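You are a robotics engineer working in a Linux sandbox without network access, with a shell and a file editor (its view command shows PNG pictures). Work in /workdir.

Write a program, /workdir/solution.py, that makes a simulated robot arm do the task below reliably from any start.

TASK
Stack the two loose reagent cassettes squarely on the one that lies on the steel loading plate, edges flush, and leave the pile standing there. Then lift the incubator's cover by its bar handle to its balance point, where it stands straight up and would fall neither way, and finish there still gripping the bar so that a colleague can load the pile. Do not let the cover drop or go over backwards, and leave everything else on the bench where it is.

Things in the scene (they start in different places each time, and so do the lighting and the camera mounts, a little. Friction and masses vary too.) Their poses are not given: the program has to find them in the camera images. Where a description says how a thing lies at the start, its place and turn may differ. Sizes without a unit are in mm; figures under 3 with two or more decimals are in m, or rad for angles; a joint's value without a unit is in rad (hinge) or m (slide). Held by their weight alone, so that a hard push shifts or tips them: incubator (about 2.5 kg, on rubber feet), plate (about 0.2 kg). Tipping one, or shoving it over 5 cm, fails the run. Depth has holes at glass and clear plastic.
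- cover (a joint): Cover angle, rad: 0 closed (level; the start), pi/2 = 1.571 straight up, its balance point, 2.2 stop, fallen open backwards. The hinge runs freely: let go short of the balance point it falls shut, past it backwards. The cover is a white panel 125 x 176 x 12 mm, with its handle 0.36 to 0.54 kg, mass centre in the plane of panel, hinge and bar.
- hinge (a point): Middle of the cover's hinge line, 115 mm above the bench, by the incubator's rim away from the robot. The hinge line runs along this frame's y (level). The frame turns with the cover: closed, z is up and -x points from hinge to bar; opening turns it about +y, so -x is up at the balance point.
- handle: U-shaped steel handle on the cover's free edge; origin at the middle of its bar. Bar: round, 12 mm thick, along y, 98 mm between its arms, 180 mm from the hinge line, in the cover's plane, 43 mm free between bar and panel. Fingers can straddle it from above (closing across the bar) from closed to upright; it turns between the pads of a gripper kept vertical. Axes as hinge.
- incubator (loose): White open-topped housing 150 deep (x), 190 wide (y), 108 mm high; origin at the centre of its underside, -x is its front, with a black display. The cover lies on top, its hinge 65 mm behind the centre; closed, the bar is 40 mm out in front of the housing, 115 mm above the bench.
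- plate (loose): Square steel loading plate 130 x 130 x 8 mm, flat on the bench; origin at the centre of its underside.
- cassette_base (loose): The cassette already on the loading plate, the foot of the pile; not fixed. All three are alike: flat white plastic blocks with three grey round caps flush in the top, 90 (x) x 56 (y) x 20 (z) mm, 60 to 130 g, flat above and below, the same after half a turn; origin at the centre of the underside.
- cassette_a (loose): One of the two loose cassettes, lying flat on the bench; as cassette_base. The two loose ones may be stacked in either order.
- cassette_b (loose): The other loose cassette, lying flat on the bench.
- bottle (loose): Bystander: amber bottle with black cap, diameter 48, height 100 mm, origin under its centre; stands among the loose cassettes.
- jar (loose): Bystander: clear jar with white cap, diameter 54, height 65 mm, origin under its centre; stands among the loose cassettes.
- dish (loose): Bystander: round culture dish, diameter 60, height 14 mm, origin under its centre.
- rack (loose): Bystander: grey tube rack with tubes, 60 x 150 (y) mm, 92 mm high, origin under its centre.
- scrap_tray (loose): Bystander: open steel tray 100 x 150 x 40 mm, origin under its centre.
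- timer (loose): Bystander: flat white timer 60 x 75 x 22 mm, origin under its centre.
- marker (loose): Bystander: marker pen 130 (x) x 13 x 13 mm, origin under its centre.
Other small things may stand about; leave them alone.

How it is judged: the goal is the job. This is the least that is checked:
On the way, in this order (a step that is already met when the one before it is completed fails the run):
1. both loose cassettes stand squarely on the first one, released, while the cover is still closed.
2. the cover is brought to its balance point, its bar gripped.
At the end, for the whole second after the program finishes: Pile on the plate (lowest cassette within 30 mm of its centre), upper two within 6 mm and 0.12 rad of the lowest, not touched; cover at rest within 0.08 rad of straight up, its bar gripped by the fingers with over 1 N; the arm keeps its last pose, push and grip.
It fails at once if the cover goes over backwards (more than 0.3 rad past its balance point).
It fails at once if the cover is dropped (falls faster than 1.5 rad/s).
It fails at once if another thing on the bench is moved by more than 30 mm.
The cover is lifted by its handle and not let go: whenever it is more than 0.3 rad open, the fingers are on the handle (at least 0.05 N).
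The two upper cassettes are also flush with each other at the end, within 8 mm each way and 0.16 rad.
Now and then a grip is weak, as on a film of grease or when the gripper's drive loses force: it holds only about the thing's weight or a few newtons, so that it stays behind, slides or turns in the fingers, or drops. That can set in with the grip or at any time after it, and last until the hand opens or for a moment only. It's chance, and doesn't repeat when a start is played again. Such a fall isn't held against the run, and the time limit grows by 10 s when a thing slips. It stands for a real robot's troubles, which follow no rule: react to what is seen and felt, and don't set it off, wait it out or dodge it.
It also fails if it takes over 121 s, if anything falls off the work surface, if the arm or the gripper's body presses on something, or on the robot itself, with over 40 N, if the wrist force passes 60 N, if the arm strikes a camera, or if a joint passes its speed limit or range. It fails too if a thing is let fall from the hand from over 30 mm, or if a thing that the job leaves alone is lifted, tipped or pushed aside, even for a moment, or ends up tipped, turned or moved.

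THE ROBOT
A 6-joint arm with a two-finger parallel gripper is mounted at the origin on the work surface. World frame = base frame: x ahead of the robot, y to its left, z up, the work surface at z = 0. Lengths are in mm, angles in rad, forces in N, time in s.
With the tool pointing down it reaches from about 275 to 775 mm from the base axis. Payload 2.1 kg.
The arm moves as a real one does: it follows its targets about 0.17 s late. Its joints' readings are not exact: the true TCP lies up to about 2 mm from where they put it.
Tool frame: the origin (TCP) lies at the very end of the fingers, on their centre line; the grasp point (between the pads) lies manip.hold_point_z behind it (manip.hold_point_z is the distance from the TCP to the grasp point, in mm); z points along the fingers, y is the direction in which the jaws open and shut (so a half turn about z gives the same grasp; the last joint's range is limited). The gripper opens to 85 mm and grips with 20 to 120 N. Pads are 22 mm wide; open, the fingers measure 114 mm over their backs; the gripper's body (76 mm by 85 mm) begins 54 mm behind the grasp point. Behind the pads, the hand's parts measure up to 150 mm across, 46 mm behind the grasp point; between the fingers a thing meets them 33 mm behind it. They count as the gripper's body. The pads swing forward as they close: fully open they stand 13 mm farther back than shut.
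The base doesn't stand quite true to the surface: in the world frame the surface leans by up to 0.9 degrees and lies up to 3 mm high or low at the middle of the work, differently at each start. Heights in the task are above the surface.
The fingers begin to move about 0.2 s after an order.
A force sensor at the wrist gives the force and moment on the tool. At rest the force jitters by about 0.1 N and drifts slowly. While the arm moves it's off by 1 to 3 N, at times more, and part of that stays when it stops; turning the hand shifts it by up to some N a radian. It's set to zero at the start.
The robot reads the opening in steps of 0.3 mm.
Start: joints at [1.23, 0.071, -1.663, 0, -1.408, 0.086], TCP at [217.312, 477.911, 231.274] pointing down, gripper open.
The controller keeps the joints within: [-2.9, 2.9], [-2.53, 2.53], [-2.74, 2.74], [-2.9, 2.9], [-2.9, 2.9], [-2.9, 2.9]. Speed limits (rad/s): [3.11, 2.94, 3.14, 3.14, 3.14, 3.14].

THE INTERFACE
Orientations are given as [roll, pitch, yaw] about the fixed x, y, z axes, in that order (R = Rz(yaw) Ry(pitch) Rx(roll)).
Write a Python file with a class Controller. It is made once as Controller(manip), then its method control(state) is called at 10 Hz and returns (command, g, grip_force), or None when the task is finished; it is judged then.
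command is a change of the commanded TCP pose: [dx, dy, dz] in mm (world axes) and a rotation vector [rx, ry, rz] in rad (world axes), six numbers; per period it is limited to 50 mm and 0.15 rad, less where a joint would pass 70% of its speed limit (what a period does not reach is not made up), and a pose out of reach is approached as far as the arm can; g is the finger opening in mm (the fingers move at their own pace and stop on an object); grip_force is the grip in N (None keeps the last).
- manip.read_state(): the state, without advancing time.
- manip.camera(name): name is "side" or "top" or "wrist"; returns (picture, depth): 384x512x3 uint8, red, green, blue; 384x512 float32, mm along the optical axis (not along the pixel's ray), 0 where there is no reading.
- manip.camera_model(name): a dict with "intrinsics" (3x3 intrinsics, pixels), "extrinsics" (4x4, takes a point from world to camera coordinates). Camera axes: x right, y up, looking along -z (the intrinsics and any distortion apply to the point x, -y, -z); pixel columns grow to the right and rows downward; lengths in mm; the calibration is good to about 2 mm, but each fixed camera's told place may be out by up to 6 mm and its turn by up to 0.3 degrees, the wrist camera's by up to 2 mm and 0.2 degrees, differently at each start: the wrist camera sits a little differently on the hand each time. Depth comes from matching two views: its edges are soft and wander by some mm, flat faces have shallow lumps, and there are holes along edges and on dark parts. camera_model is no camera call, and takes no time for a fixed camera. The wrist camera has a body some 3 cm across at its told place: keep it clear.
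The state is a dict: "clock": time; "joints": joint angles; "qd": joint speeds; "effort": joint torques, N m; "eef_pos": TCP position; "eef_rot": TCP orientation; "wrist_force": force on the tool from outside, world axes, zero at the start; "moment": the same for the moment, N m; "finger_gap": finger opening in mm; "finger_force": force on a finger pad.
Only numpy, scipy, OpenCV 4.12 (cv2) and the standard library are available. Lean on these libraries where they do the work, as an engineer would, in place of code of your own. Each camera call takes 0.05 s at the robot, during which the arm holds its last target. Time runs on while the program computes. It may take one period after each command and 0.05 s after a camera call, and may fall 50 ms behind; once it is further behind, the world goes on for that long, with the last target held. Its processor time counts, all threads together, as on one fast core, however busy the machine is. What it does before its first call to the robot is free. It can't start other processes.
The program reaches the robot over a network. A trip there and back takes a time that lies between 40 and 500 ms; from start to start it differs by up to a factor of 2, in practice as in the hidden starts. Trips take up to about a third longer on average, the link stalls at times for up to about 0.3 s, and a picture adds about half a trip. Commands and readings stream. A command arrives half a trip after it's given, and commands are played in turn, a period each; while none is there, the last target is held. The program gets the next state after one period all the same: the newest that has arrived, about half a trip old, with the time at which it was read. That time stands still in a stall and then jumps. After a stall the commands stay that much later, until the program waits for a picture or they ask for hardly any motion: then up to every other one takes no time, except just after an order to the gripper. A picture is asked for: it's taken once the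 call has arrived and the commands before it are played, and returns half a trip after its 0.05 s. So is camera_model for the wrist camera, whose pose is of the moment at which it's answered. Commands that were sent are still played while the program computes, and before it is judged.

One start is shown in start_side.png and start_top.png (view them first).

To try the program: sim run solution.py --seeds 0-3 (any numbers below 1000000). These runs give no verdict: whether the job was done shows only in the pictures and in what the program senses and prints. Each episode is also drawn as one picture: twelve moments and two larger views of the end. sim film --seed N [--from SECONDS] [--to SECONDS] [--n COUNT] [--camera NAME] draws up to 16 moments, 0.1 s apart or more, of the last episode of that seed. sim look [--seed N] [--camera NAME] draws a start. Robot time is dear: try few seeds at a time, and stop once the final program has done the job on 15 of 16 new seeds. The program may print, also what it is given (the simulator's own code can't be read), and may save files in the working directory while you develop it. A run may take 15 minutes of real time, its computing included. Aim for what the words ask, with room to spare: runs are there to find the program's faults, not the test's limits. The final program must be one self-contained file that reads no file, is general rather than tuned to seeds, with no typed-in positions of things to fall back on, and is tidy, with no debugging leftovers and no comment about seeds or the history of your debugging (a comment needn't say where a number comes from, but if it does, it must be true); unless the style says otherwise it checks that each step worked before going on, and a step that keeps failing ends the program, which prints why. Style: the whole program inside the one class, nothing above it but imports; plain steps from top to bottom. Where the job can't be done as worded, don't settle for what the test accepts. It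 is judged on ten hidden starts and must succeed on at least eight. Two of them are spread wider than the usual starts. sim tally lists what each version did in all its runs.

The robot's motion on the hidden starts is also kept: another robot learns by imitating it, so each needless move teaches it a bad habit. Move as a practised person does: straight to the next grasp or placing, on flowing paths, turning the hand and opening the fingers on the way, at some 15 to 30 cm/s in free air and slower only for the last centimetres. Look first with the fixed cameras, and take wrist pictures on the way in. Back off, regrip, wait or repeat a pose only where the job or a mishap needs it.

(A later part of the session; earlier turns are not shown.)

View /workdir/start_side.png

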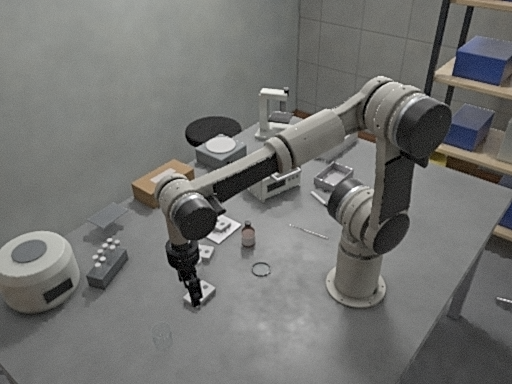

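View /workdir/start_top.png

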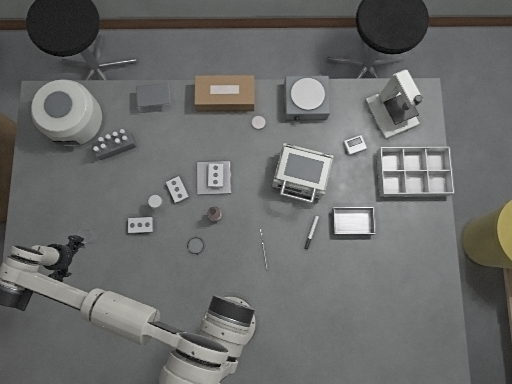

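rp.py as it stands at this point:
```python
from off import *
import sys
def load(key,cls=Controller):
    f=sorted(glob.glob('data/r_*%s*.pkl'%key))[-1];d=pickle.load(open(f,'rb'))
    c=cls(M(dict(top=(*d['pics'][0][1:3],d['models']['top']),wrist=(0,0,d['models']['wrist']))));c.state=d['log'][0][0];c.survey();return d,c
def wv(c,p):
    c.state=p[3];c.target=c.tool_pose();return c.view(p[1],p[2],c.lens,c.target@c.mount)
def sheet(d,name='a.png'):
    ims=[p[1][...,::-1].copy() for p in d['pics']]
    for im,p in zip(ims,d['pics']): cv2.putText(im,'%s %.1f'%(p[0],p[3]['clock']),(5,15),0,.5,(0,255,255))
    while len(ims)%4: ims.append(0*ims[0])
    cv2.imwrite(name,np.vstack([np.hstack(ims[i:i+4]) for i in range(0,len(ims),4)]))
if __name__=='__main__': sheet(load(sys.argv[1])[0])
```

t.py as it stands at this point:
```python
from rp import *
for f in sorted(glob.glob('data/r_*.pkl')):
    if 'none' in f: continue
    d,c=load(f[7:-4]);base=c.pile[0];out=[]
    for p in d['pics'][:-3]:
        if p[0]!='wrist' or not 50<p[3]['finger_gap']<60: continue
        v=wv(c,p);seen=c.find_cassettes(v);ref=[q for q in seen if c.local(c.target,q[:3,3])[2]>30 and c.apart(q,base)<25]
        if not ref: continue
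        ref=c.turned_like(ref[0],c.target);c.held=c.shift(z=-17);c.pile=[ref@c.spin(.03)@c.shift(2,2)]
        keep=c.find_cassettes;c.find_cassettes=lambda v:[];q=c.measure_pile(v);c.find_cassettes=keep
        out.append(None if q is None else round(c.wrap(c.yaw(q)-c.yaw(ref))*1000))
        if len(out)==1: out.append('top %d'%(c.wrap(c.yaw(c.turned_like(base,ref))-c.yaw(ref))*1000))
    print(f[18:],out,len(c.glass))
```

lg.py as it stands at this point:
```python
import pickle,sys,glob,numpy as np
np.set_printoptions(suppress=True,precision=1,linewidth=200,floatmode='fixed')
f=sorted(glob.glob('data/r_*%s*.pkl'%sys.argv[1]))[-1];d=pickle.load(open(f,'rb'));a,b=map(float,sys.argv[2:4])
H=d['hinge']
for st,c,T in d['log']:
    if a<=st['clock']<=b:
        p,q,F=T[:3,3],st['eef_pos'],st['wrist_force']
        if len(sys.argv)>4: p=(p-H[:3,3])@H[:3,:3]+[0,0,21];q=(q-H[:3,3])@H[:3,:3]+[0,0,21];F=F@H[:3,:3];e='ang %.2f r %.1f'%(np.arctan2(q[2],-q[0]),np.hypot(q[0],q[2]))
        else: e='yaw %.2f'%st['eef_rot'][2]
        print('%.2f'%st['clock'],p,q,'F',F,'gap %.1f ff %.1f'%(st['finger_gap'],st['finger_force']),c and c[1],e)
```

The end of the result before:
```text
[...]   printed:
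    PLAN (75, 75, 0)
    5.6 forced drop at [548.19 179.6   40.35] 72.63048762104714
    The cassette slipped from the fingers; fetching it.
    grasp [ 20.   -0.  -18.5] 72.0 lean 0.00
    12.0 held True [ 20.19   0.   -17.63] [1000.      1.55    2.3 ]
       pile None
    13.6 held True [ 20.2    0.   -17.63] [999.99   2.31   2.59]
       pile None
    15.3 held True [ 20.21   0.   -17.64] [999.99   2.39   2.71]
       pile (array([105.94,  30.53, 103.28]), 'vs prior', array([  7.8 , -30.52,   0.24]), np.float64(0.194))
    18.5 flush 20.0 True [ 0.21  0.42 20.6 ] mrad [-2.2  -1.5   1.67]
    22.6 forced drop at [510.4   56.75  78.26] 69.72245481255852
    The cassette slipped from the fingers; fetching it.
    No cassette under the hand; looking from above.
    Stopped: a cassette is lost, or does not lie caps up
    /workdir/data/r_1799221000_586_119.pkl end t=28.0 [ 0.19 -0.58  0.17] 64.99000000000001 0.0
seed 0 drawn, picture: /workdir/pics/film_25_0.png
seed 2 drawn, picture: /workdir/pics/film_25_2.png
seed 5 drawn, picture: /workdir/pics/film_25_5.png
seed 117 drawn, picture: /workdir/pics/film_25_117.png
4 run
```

```bash
cd /workdir; cat > t.py <<'E'
from rp import *
d,c=load('586_119');sheet(d,'a.png');d,c=load('589_15');sheet(d,'b.png')
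E
python3 t.py; python3 lg.py 589_15 17.5 21.5;python3 lg.py 589_15 37.5 43 h; python3 lg.py 586_119 4.5 8.5
```

View /workdir/a.png

View /workdir/b.png

```text
17.92 [553.0 234.5  61.3] [552.6 232.1  73.0] F [-0.5 -0.3 -0.1] gap 65.0 ff 0.0 72.0 yaw 0.72
18.00 [553.1 235.3  47.1] [552.5 232.2  72.9] F [-0.4 -0.5 -0.0] gap 65.0 ff 0.0 72.0 yaw 0.72
18.12 [553.1 235.6  29.9] [552.4 232.3  72.9] F [-0.4 -0.3  0.1] gap 65.0 ff 0.0 72.0 yaw 0.72
18.22 [553.0 235.8  17.8] [552.6 232.6  72.5] F [-0.3 -0.8 -0.5] gap 65.0 ff 0.0 72.0 yaw 0.72
18.32 [553.0 235.8  11.2] [553.3 233.8  69.3] F [-0.6 -1.1  1.3] gap 69.7 ff 0.0 72.0 yaw 0.72
18.41 [553.0 235.9   6.9] [553.9 235.0  63.6] F [-0.7 -0.6  0.2] gap 72.0 ff 0.0 72.0 yaw 0.72
18.52 [553.0 235.9   3.6] [553.6 236.0  48.9] F [-1.4 -0.6  1.1] gap 72.0 ff 0.0 72.0 yaw 0.72
18.62 [553.0 235.9   3.6] [552.7 236.0  33.2] F [-1.9  0.0 -0.4] gap 72.0 ff 0.0 0.0 yaw 0.72
18.68 [553.0 235.9   3.6] [552.3 235.9  26.2] F [-1.3 -0.2 -1.4] gap 72.0 ff 0.0 0.0 yaw 0.72
18.82 [553.0 235.9   3.6] [552.4 235.9  14.7] F [-0.3 -0.7 -0.6] gap 72.0 ff 0.0 0.0 yaw 0.72
18.93 [553.0 235.9   3.6] [552.9 236.3   9.6] F [-0.1 -0.2 -0.2] gap 72.0 ff 0.0 0.0 yaw 0.72
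19.02 [553.0 235.9   3.6] [552.9 236.3   5.9] F [ 0.0 -0.7 -0.1] gap 72.0 ff 0.0 0.0 yaw 0.72
19.10 [553.0 235.9   3.6] [552.8 236.3   4.3] F [-0.5 -0.6 -0.1] gap 72.0 ff 0.0 0.0 yaw 0.72
19.22 [553.0 235.9   3.6] [552.9 236.4   3.8] F [-0.4 -0.2 -0.2] gap 60.3 ff 0.0 0.0 yaw 0.72
19.32 [552.9 235.9   8.0] [553.1 236.4   3.9] F [-1.8 -0.8 12.1] gap 55.6 ff 23.4 0.0 yaw 0.72
19.43 [552.0 235.5  17.4] [553.1 236.4   3.9] F [-1.6 -0.8 11.8] gap 55.6 ff 23.4 0.0 yaw 0.72
19.49 [548.4 232.2  31.2] [553.1 236.4   3.8] F [-0.1 -0.5  1.0] gap 55.6 ff 22.3 0.0 yaw 0.72
19.62 [544.5 225.6  39.5] [553.0 236.4   3.6] F [-0.1 -0.4  0.4] gap 55.9 ff 4.3 0.0 yaw 0.72
19.72 [542.4 220.7  43.0] [553.0 236.4   3.6] F [-0.1 -0.4  0.3] gap 55.9 ff 4.2 0.0 yaw 0.72
19.79 [542.4 220.7  43.0] [552.5 236.2   4.1] F [-0.5 -0.5 -0.5] gap 55.9 ff 4.1 0.0 yaw 0.72
19.92 [542.4 220.7  43.0] [551.5 235.6  11.0] F [-0.5 -1.2 -0.3] gap 55.9 ff 3.1 0.0 yaw 0.72
19.98 [542.4 220.7  43.0] [550.2 235.0  18.2] F [ 0.0 -0.6  0.1] gap 55.9 ff 2.4 0.0 yaw 0.71
20.12 [542.2 221.2  46.6] [546.9 230.4  33.8] F [ 0.2 -0.0  0.4] gap 37.2 ff 0.0 65.0 yaw 0.69
20.71 [542.6 221.7  56.6] [542.1 221.1  42.4] F [-0.4 -0.4  0.2] gap 0.0 ff 0.0 65.0 yaw 0.66
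20.77 [544.1 223.6  72.4] [542.1 221.1  42.4] F [-0.5 -0.2  0.4] gap 0.0 ff 0.0 65.0 yaw 0.66
20.90 [547.1 227.4  91.8] [542.0 221.1  42.4] F [-0.6 -0.7  0.3] gap 0.0 ff 0.0 65.0 yaw 0.66
20.91 [550.1 231.2 106.1] [542.0 221.1  42.4] F [-0.6 -0.3  0.3] gap 0.0 ff 0.0 65.0 yaw 0.66
21.10 [552.2 233.8 114.6] [541.0 220.6  45.7] F [-0.9  0.9 -1.4] gap 2.3 ff 0.0 65.0 yaw 0.66
21.19 [552.9 234.8 117.5] [542.0 221.1  52.2] F [ 0.1 -0.6  0.5] gap 15.7 ff 0.0 65.0 yaw 0.66
21.27 [552.9 234.8 117.5] [542.7 221.5  57.1] F [-0.7  0.5 -0.5] gap 28.1 ff 0.0 65.0 yaw 0.66
21.38 [552.9 234.8 117.5] [543.4 222.5  68.2] F [-0.8  0.1 -1.3] gap 44.6 ff 0.0 65.0 yaw 0.67
21.50 [552.9 234.8 117.5] [547.2 226.6  88.0] F [-1.1  1.0  0.5] gap 61.6 ff 0.0 65.0 yaw 0.68
37.55 [-179.9    0.0   12.0] [-180.3   -0.7   46.2] F [-0.5  0.0 -0.5] gap 30.1 ff 0.0 0.0 ang 0.25 r 186.1
37.64 [-179.9    0.0   12.0] [-180.7   -0.5   33.3] F [-0.8 -0.1  1.1] gap 30.1 ff 0.0 0.0 ang 0.18 r 183.8
37.75 [-179.9    0.0   12.0] [-180.7   -0.5   23.3] F [-0.1  0.7 -0.9] gap 30.1 ff 0.0 0.0 ang 0.13 r 182.2
37.86 [-179.9    0.0   12.0] [-180.4   -0.7   17.4] F [-0.1 -0.6 -0.6] gap 30.1 ff 0.0 0.0 ang 0.10 r 181.2
37.95 [-179.9    0.0   12.0] [-180.3   -0.7   14.1] F [ 0.2  0.2 -0.3] gap 30.1 ff 0.0 0.0 ang 0.08 r 180.8
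38.03 [-179.9    0.0   12.0] [-180.3   -0.7   12.6] F [0.5 0.7 0.3] gap 30.1 ff 0.0 0.0 ang 0.07 r 180.7
38.12 [-179.9    0.0   12.0] [-180.2   -0.6   12.2] F [-0.2  0.1 -0.0] gap 19.1 ff 0.0 0.0 ang 0.07 r 180.6
38.26 [-179.9    0.0   15.1] [-179.4   -0.6   12.2] F [ 3.7 -0.3  2.9] gap 11.1 ff 22.9 0.0 ang 0.07 r 179.8
38.36 [-179.7    0.0   15.3] [-179.4   -0.6   12.2] F [ 3.7 -0.5  3.0] gap 11.1 ff 22.9 0.0 ang 0.07 r 179.8
38.46 [-179.1    0.0   18.6] [-179.4   -0.6   12.1] F [ 4.0 -0.6  4.1] gap 11.1 ff 23.0 0.0 ang 0.07 r 179.9
38.56 [-177.5   -0.0   27.8] [-179.5   -0.6   12.1] F [ 5.3 -0.8  5.5] gap 11.1 ff 23.1 0.0 ang 0.07 r 179.9
38.65 [-175.1   -0.0   40.0] [-179.5   -0.6   12.1] F [ 7.3 -0.7  4.5] gap 11.1 ff 23.1 0.0 ang 0.07 r 179.9
38.73 [-172.0    0.0   52.0] [-180.0   -0.5   12.3] F [ 7.1 -0.8 -2.1] gap 11.1 ff 22.5 0.0 ang 0.07 r 180.4
38.85 [-168.0    0.0   64.0] [-180.5   -0.4   13.2] F [ 6.5 -1.5 -2.7] gap 11.1 ff 22.5 0.0 ang 0.07 r 181.0
38.92 [-163.4    0.0   75.8] [-180.5   -0.4   14.8] F [ 5.6 -2.0 -2.8] gap 11.1 ff 22.4 0.0 ang 0.08 r 181.1
39.06 [-158.0    0.0   86.9] [-180.2   -0.3   22.8] F [ 1.1 -3.1 -3.7] gap 11.1 ff 22.3 0.0 ang 0.13 r 181.6
39.15 [-151.9    0.0   98.8] [-179.1   -0.3   32.5] F [-6.5 -1.2 -3.2] gap 11.1 ff 22.3 0.0 ang 0.18 r 182.0
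39.26 [-145.1    0.0  109.1] [-175.7   -0.3   45.7] F [-5.7 -0.3 -2.0] gap 11.1 ff 22.1 0.0 ang 0.25 r 181.5
39.35 [-137.7    0.0  119.6] [-172.3   -0.3   56.7] F [-8.4 -0.7 -1.4] gap 11.1 ff 22.0 0.0 ang 0.32 r 181.4
39.43 [-129.6    0.0  129.3] [-168.6   -0.3   67.0] F [-9.3 -0.1 -0.6] gap 11.1 ff 21.9 0.0 ang 0.38 r 181.4
39.54 [-121.0    0.0  138.2] [-163.1   -0.2   80.0] F [-7.9  0.6 -1.0] gap 11.1 ff 21.7 0.0 ang 0.46 r 181.6
39.65 [-111.9    0.0  146.4] [-156.9   -0.2   92.6] F [-7.4  0.1  1.1] gap 11.1 ff 21.6 0.0 ang 0.53 r 182.2
39.73 [-102.2    0.0  154.0] [-151.5   -0.2  101.8] F [-8.8  0.3 -0.2] gap 11.1 ff 21.5 0.0 ang 0.59 r 182.5
39.82 [-92.1   0.0 161.0] [-145.7   -0.2  110.7] F [-9.3  0.0  2.2] gap 11.1 ff 21.5 0.0 ang 0.65 r 183.0
39.94 [-81.6   0.0 167.2] [-136.2   -0.2  123.5] F [-9.8  0.5  1.5] gap 11.1 ff 21.3 0.0 ang 0.74 r 183.9
40.05 [-71.1   0.0 172.7] [-127.2   -0.2  133.8] F [-10.0   1.4   4.3] gap 11.1 ff 21.2 0.0 ang 0.81 r 184.6
40.16 [-61.6   0.0 177.0] [-117.6   -0.2  143.3] F [-10.8  -0.4   6.2] gap 11.1 ff 21.2 0.0 ang 0.88 r 185.4
40.25 [-52.9   0.0 180.4] [-109.0   -0.2  150.7] F [-10.9   0.8   8.0] gap 11.1 ff 21.3 0.0 ang 0.94 r 186.0
40.36 [-45.4   0.0 183.0] [-98.5  -0.2 158.7] F [-10.7   0.9  10.6] gap 11.1 ff 21.3 0.0 ang 1.01 r 186.8
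40.45 [-39.1   0.0 185.1] [-89.6  -0.1 164.8] F [-12.5   1.5  11.5] gap 11.1 ff 21.4 0.0 ang 1.07 r 187.6
40.55 [-34.5   0.0 186.6] [-79.2  -0.1 171.0] F [-11.4   3.8  15.1] gap 11.1 ff 21.8 0.0 ang 1.14 r 188.5
40.66 [-29.8   0.0 188.1] [-68.2  -0.1 176.7] F [-9.5  2.2 15.8] gap 11.1 ff 22.0 0.0 ang 1.20 r 189.4
40.75 [-26.8   0.0 189.2] [-59.7  -0.0 180.4] F [-10.6   2.7  19.0] gap 11.1 ff 22.4 0.0 ang 1.25 r 190.1
40.84 [-23.9   0.0 190.1] [-52.0   0.0 183.4] F [-10.1   2.9  18.6] gap 11.1 ff 22.5 0.0 ang 1.29 r 190.6
40.94 [-17.9   0.0 191.1] [-44.7   0.0 185.9] F [-6.8  2.4 14.3] gap 11.1 ff 22.1 0.0 ang 1.33 r 191.2
41.05 [-10.4   0.0 192.0] [-38.5   0.1 187.7] F [-6.6  2.8 13.5] gap 11.1 ff 22.3 0.0 ang 1.37 r 191.6
41.16 [ -5.6   0.0 192.5] [-33.3   0.1 189.1] F [-5.6  2.7 11.5] gap 11.1 ff 22.2 0.0 ang 1.40 r 192.0
41.25 [ -2.4   0.0 192.7] [-29.8   0.1 190.0] F [-4.4  2.4 11.1] gap 11.1 ff 22.1 0.0 ang 1.42 r 192.3
41.35 [ -0.4   0.0 192.8] [-26.4   0.2 190.8] F [-4.2  2.7  5.7] gap 11.1 ff 21.7 0.0 ang 1.43 r 192.6
41.41 [  0.0   0.0 192.8] [-23.9   0.2 191.3] F [-3.5  1.5  3.8] gap 11.1 ff 21.5 0.0 ang 1.45 r 192.8
41.52 [  0.0   0.0 192.8] [-16.6   0.2 192.4] F [-2.4  3.3  6.6] gap 11.1 ff 21.9 0.0 ang 1.48 r 193.1
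41.63 [  0.0   0.0 192.8] [ -9.8   0.2 193.1] F [-2.8  4.5 12.6] gap 11.1 ff 22.6 0.0 ang 1.52 r 193.3
41.76 [  0.0   0.0 192.8] [ -4.4   0.2 193.5] F [-3.4  4.5 13.7] gap 11.1 ff 22.7 0.0 ang 1.55 r 193.6
41.86 [  0.0   0.0 192.8] [ -1.8   0.2 193.7] F [-1.7  4.5 13.2] gap 11.1 ff 22.7 None ang 1.56 r 193.7
4.59 [479.7 251.4   2.6] [479.8 250.7   2.6] F [0.1 0.1 0.1] gap 69.7 ff 0.0 0.0 yaw 0.80
4.69 [479.9 251.5   6.8] [479.9 250.8   2.5] F [-0.3 -3.0 25.8] gap 55.6 ff 17.3 0.0 yaw 0.80
4.79 [482.1 252.0  16.0] [480.0 250.9   2.5] F [-0.9 -1.3 13.9] gap 55.6 ff 23.0 0.0 yaw 0.80
4.90 [489.7 250.7  26.1] [480.0 250.9   2.5] F [-1.0 -1.2 13.7] gap 55.6 ff 23.0 0.0 yaw 0.80
5.00 [499.0 246.1  31.6] [480.0 250.9   2.5] F [-0.8 -1.2 13.8] gap 55.6 ff 23.0 0.0 yaw 0.80
5.08 [509.3 238.1  35.1] [480.0 250.9   2.6] F [ 0.8 -0.9  3.2] gap 55.6 ff 21.8 0.0 yaw 0.80
5.18 [518.9 228.3  37.2] [479.0 250.3   4.3] F [-0.1 -0.9 -2.2] gap 55.6 ff 21.4 0.0 yaw 0.80
5.30 [527.7 217.2  38.6] [481.5 251.1  12.8] F [-0.9  0.4 -2.5] gap 55.6 ff 21.4 0.0 yaw 0.78
5.40 [535.6 205.2  39.5] [488.3 250.7  22.4] F [-0.8  1.9 -0.7] gap 55.6 ff 21.4 0.0 yaw 0.74
5.47 [542.5 192.6  40.0] [494.1 248.8  27.7] F [-0.6 -0.3 -0.9] gap 55.6 ff 21.4 0.0 yaw 0.69
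5.58 [548.2 179.6  40.3] [505.1 241.8  33.6] F [-2.3  2.1  0.1] gap 55.6 ff 21.4 0.0 yaw 0.58
5.67 [552.5 166.4  40.5] [513.1 234.5  35.9] F [ 0.4 -0.6 -2.4] gap 55.6 ff 21.4 0.0 yaw 0.49
5.80 [555.0 153.7  40.6] [525.1 220.5  38.2] F [ 0.6 -0.0 -1.4] gap 55.6 ff 21.4 0.0 yaw 0.33
5.88 [555.4 143.8  40.6] [532.0 210.8  39.2] F [ 1.0 -2.5 -0.7] gap 55.6 ff 21.4 0.0 yaw 0.24
6.00 [554.4 136.8  40.6] [540.4 196.5  40.0] F [-0.5 -0.9 -1.3] gap 55.6 ff 21.4 0.0 yaw 0.10
6.10 [553.3 133.8  40.6] [546.5 183.6  40.4] F [-1.0  0.0 -0.5] gap 58.0 ff 0.0 0.0 yaw -0.01
6.19 [552.7 132.6  40.5] [550.9 171.6  40.7] F [-0.5 -0.1  0.3] gap 64.0 ff 0.0 0.0 yaw -0.12
6.26 [552.7 132.6  40.5] [553.5 163.1  40.7] F [-0.2 -2.6  0.4] gap 64.0 ff 0.0 0.0 yaw -0.19
6.39 [552.7 132.6  40.5] [555.4 148.1  40.6] F [-0.5  0.0 -2.0] gap 62.6 ff 0.0 0.0 yaw -0.32
6.48 [552.7 132.6  40.5] [555.5 140.9  40.9] F [-0.6  3.8 10.8] gap 49.6 ff 5.1 0.0 yaw -0.38
6.58 [556.0 133.6  47.4] [556.1 136.9  42.4] F [0.9 2.6 9.9] gap 35.8 ff 5.7 65.0 yaw -0.42
7.17 [555.9 134.5  55.8] [556.0 133.5  43.9] F [ 0.4  3.3 18.9] gap 9.4 ff 21.1 65.0 yaw -0.46
7.26 [555.6 137.4  68.8] [556.0 133.5  43.9] F [ 0.2  2.9 18.9] gap 9.4 ff 21.1 65.0 yaw -0.46
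7.37 [555.0 143.9  85.9] [556.0 133.5  43.9] F [ 0.1  3.0 19.1] gap 9.4 ff 21.1 65.0 yaw -0.46
7.47 [554.2 151.4 100.5] [555.8 133.4  44.1] F [0.5 1.3 9.4] gap 9.4 ff 17.4 65.0 yaw -0.46
7.57 [553.7 156.9 109.4] [553.9 132.9  45.4] F [-0.4 -0.2  0.0] gap 13.4 ff 0.0 65.0 yaw -0.46
7.67 [553.3 160.7 114.8] [551.9 132.6  50.7] F [ 0.2 -0.5 -0.7] gap 28.1 ff 0.0 65.0 yaw -0.45
7.77 [553.2 162.2 116.9] [551.8 135.5  62.8] F [-2.1 -0.1 -1.0] gap 43.2 ff 0.0 65.0 yaw -0.43
7.88 [553.2 162.2 116.9] [552.0 142.1  79.9] F [-1.2 -1.6  0.5] gap 59.3 ff 0.0 65.0 yaw -0.37
7.97 [553.2 162.2 116.9] [551.8 148.5  93.0] F [-0.6 -1.3  0.8] gap 65.0 ff 0.0 65.0 yaw -0.31
8.06 [553.2 162.2 116.9] [551.3 153.9 102.6] F [-0.7  0.2  1.7] gap 65.0 ff 0.0 65.0 yaw -0.26
8.16 [546.4 160.7 111.4] [550.7 158.1 109.0] F [-0.2 -0.7  0.7] gap 65.0 ff 0.0 72.0 yaw -0.22
```

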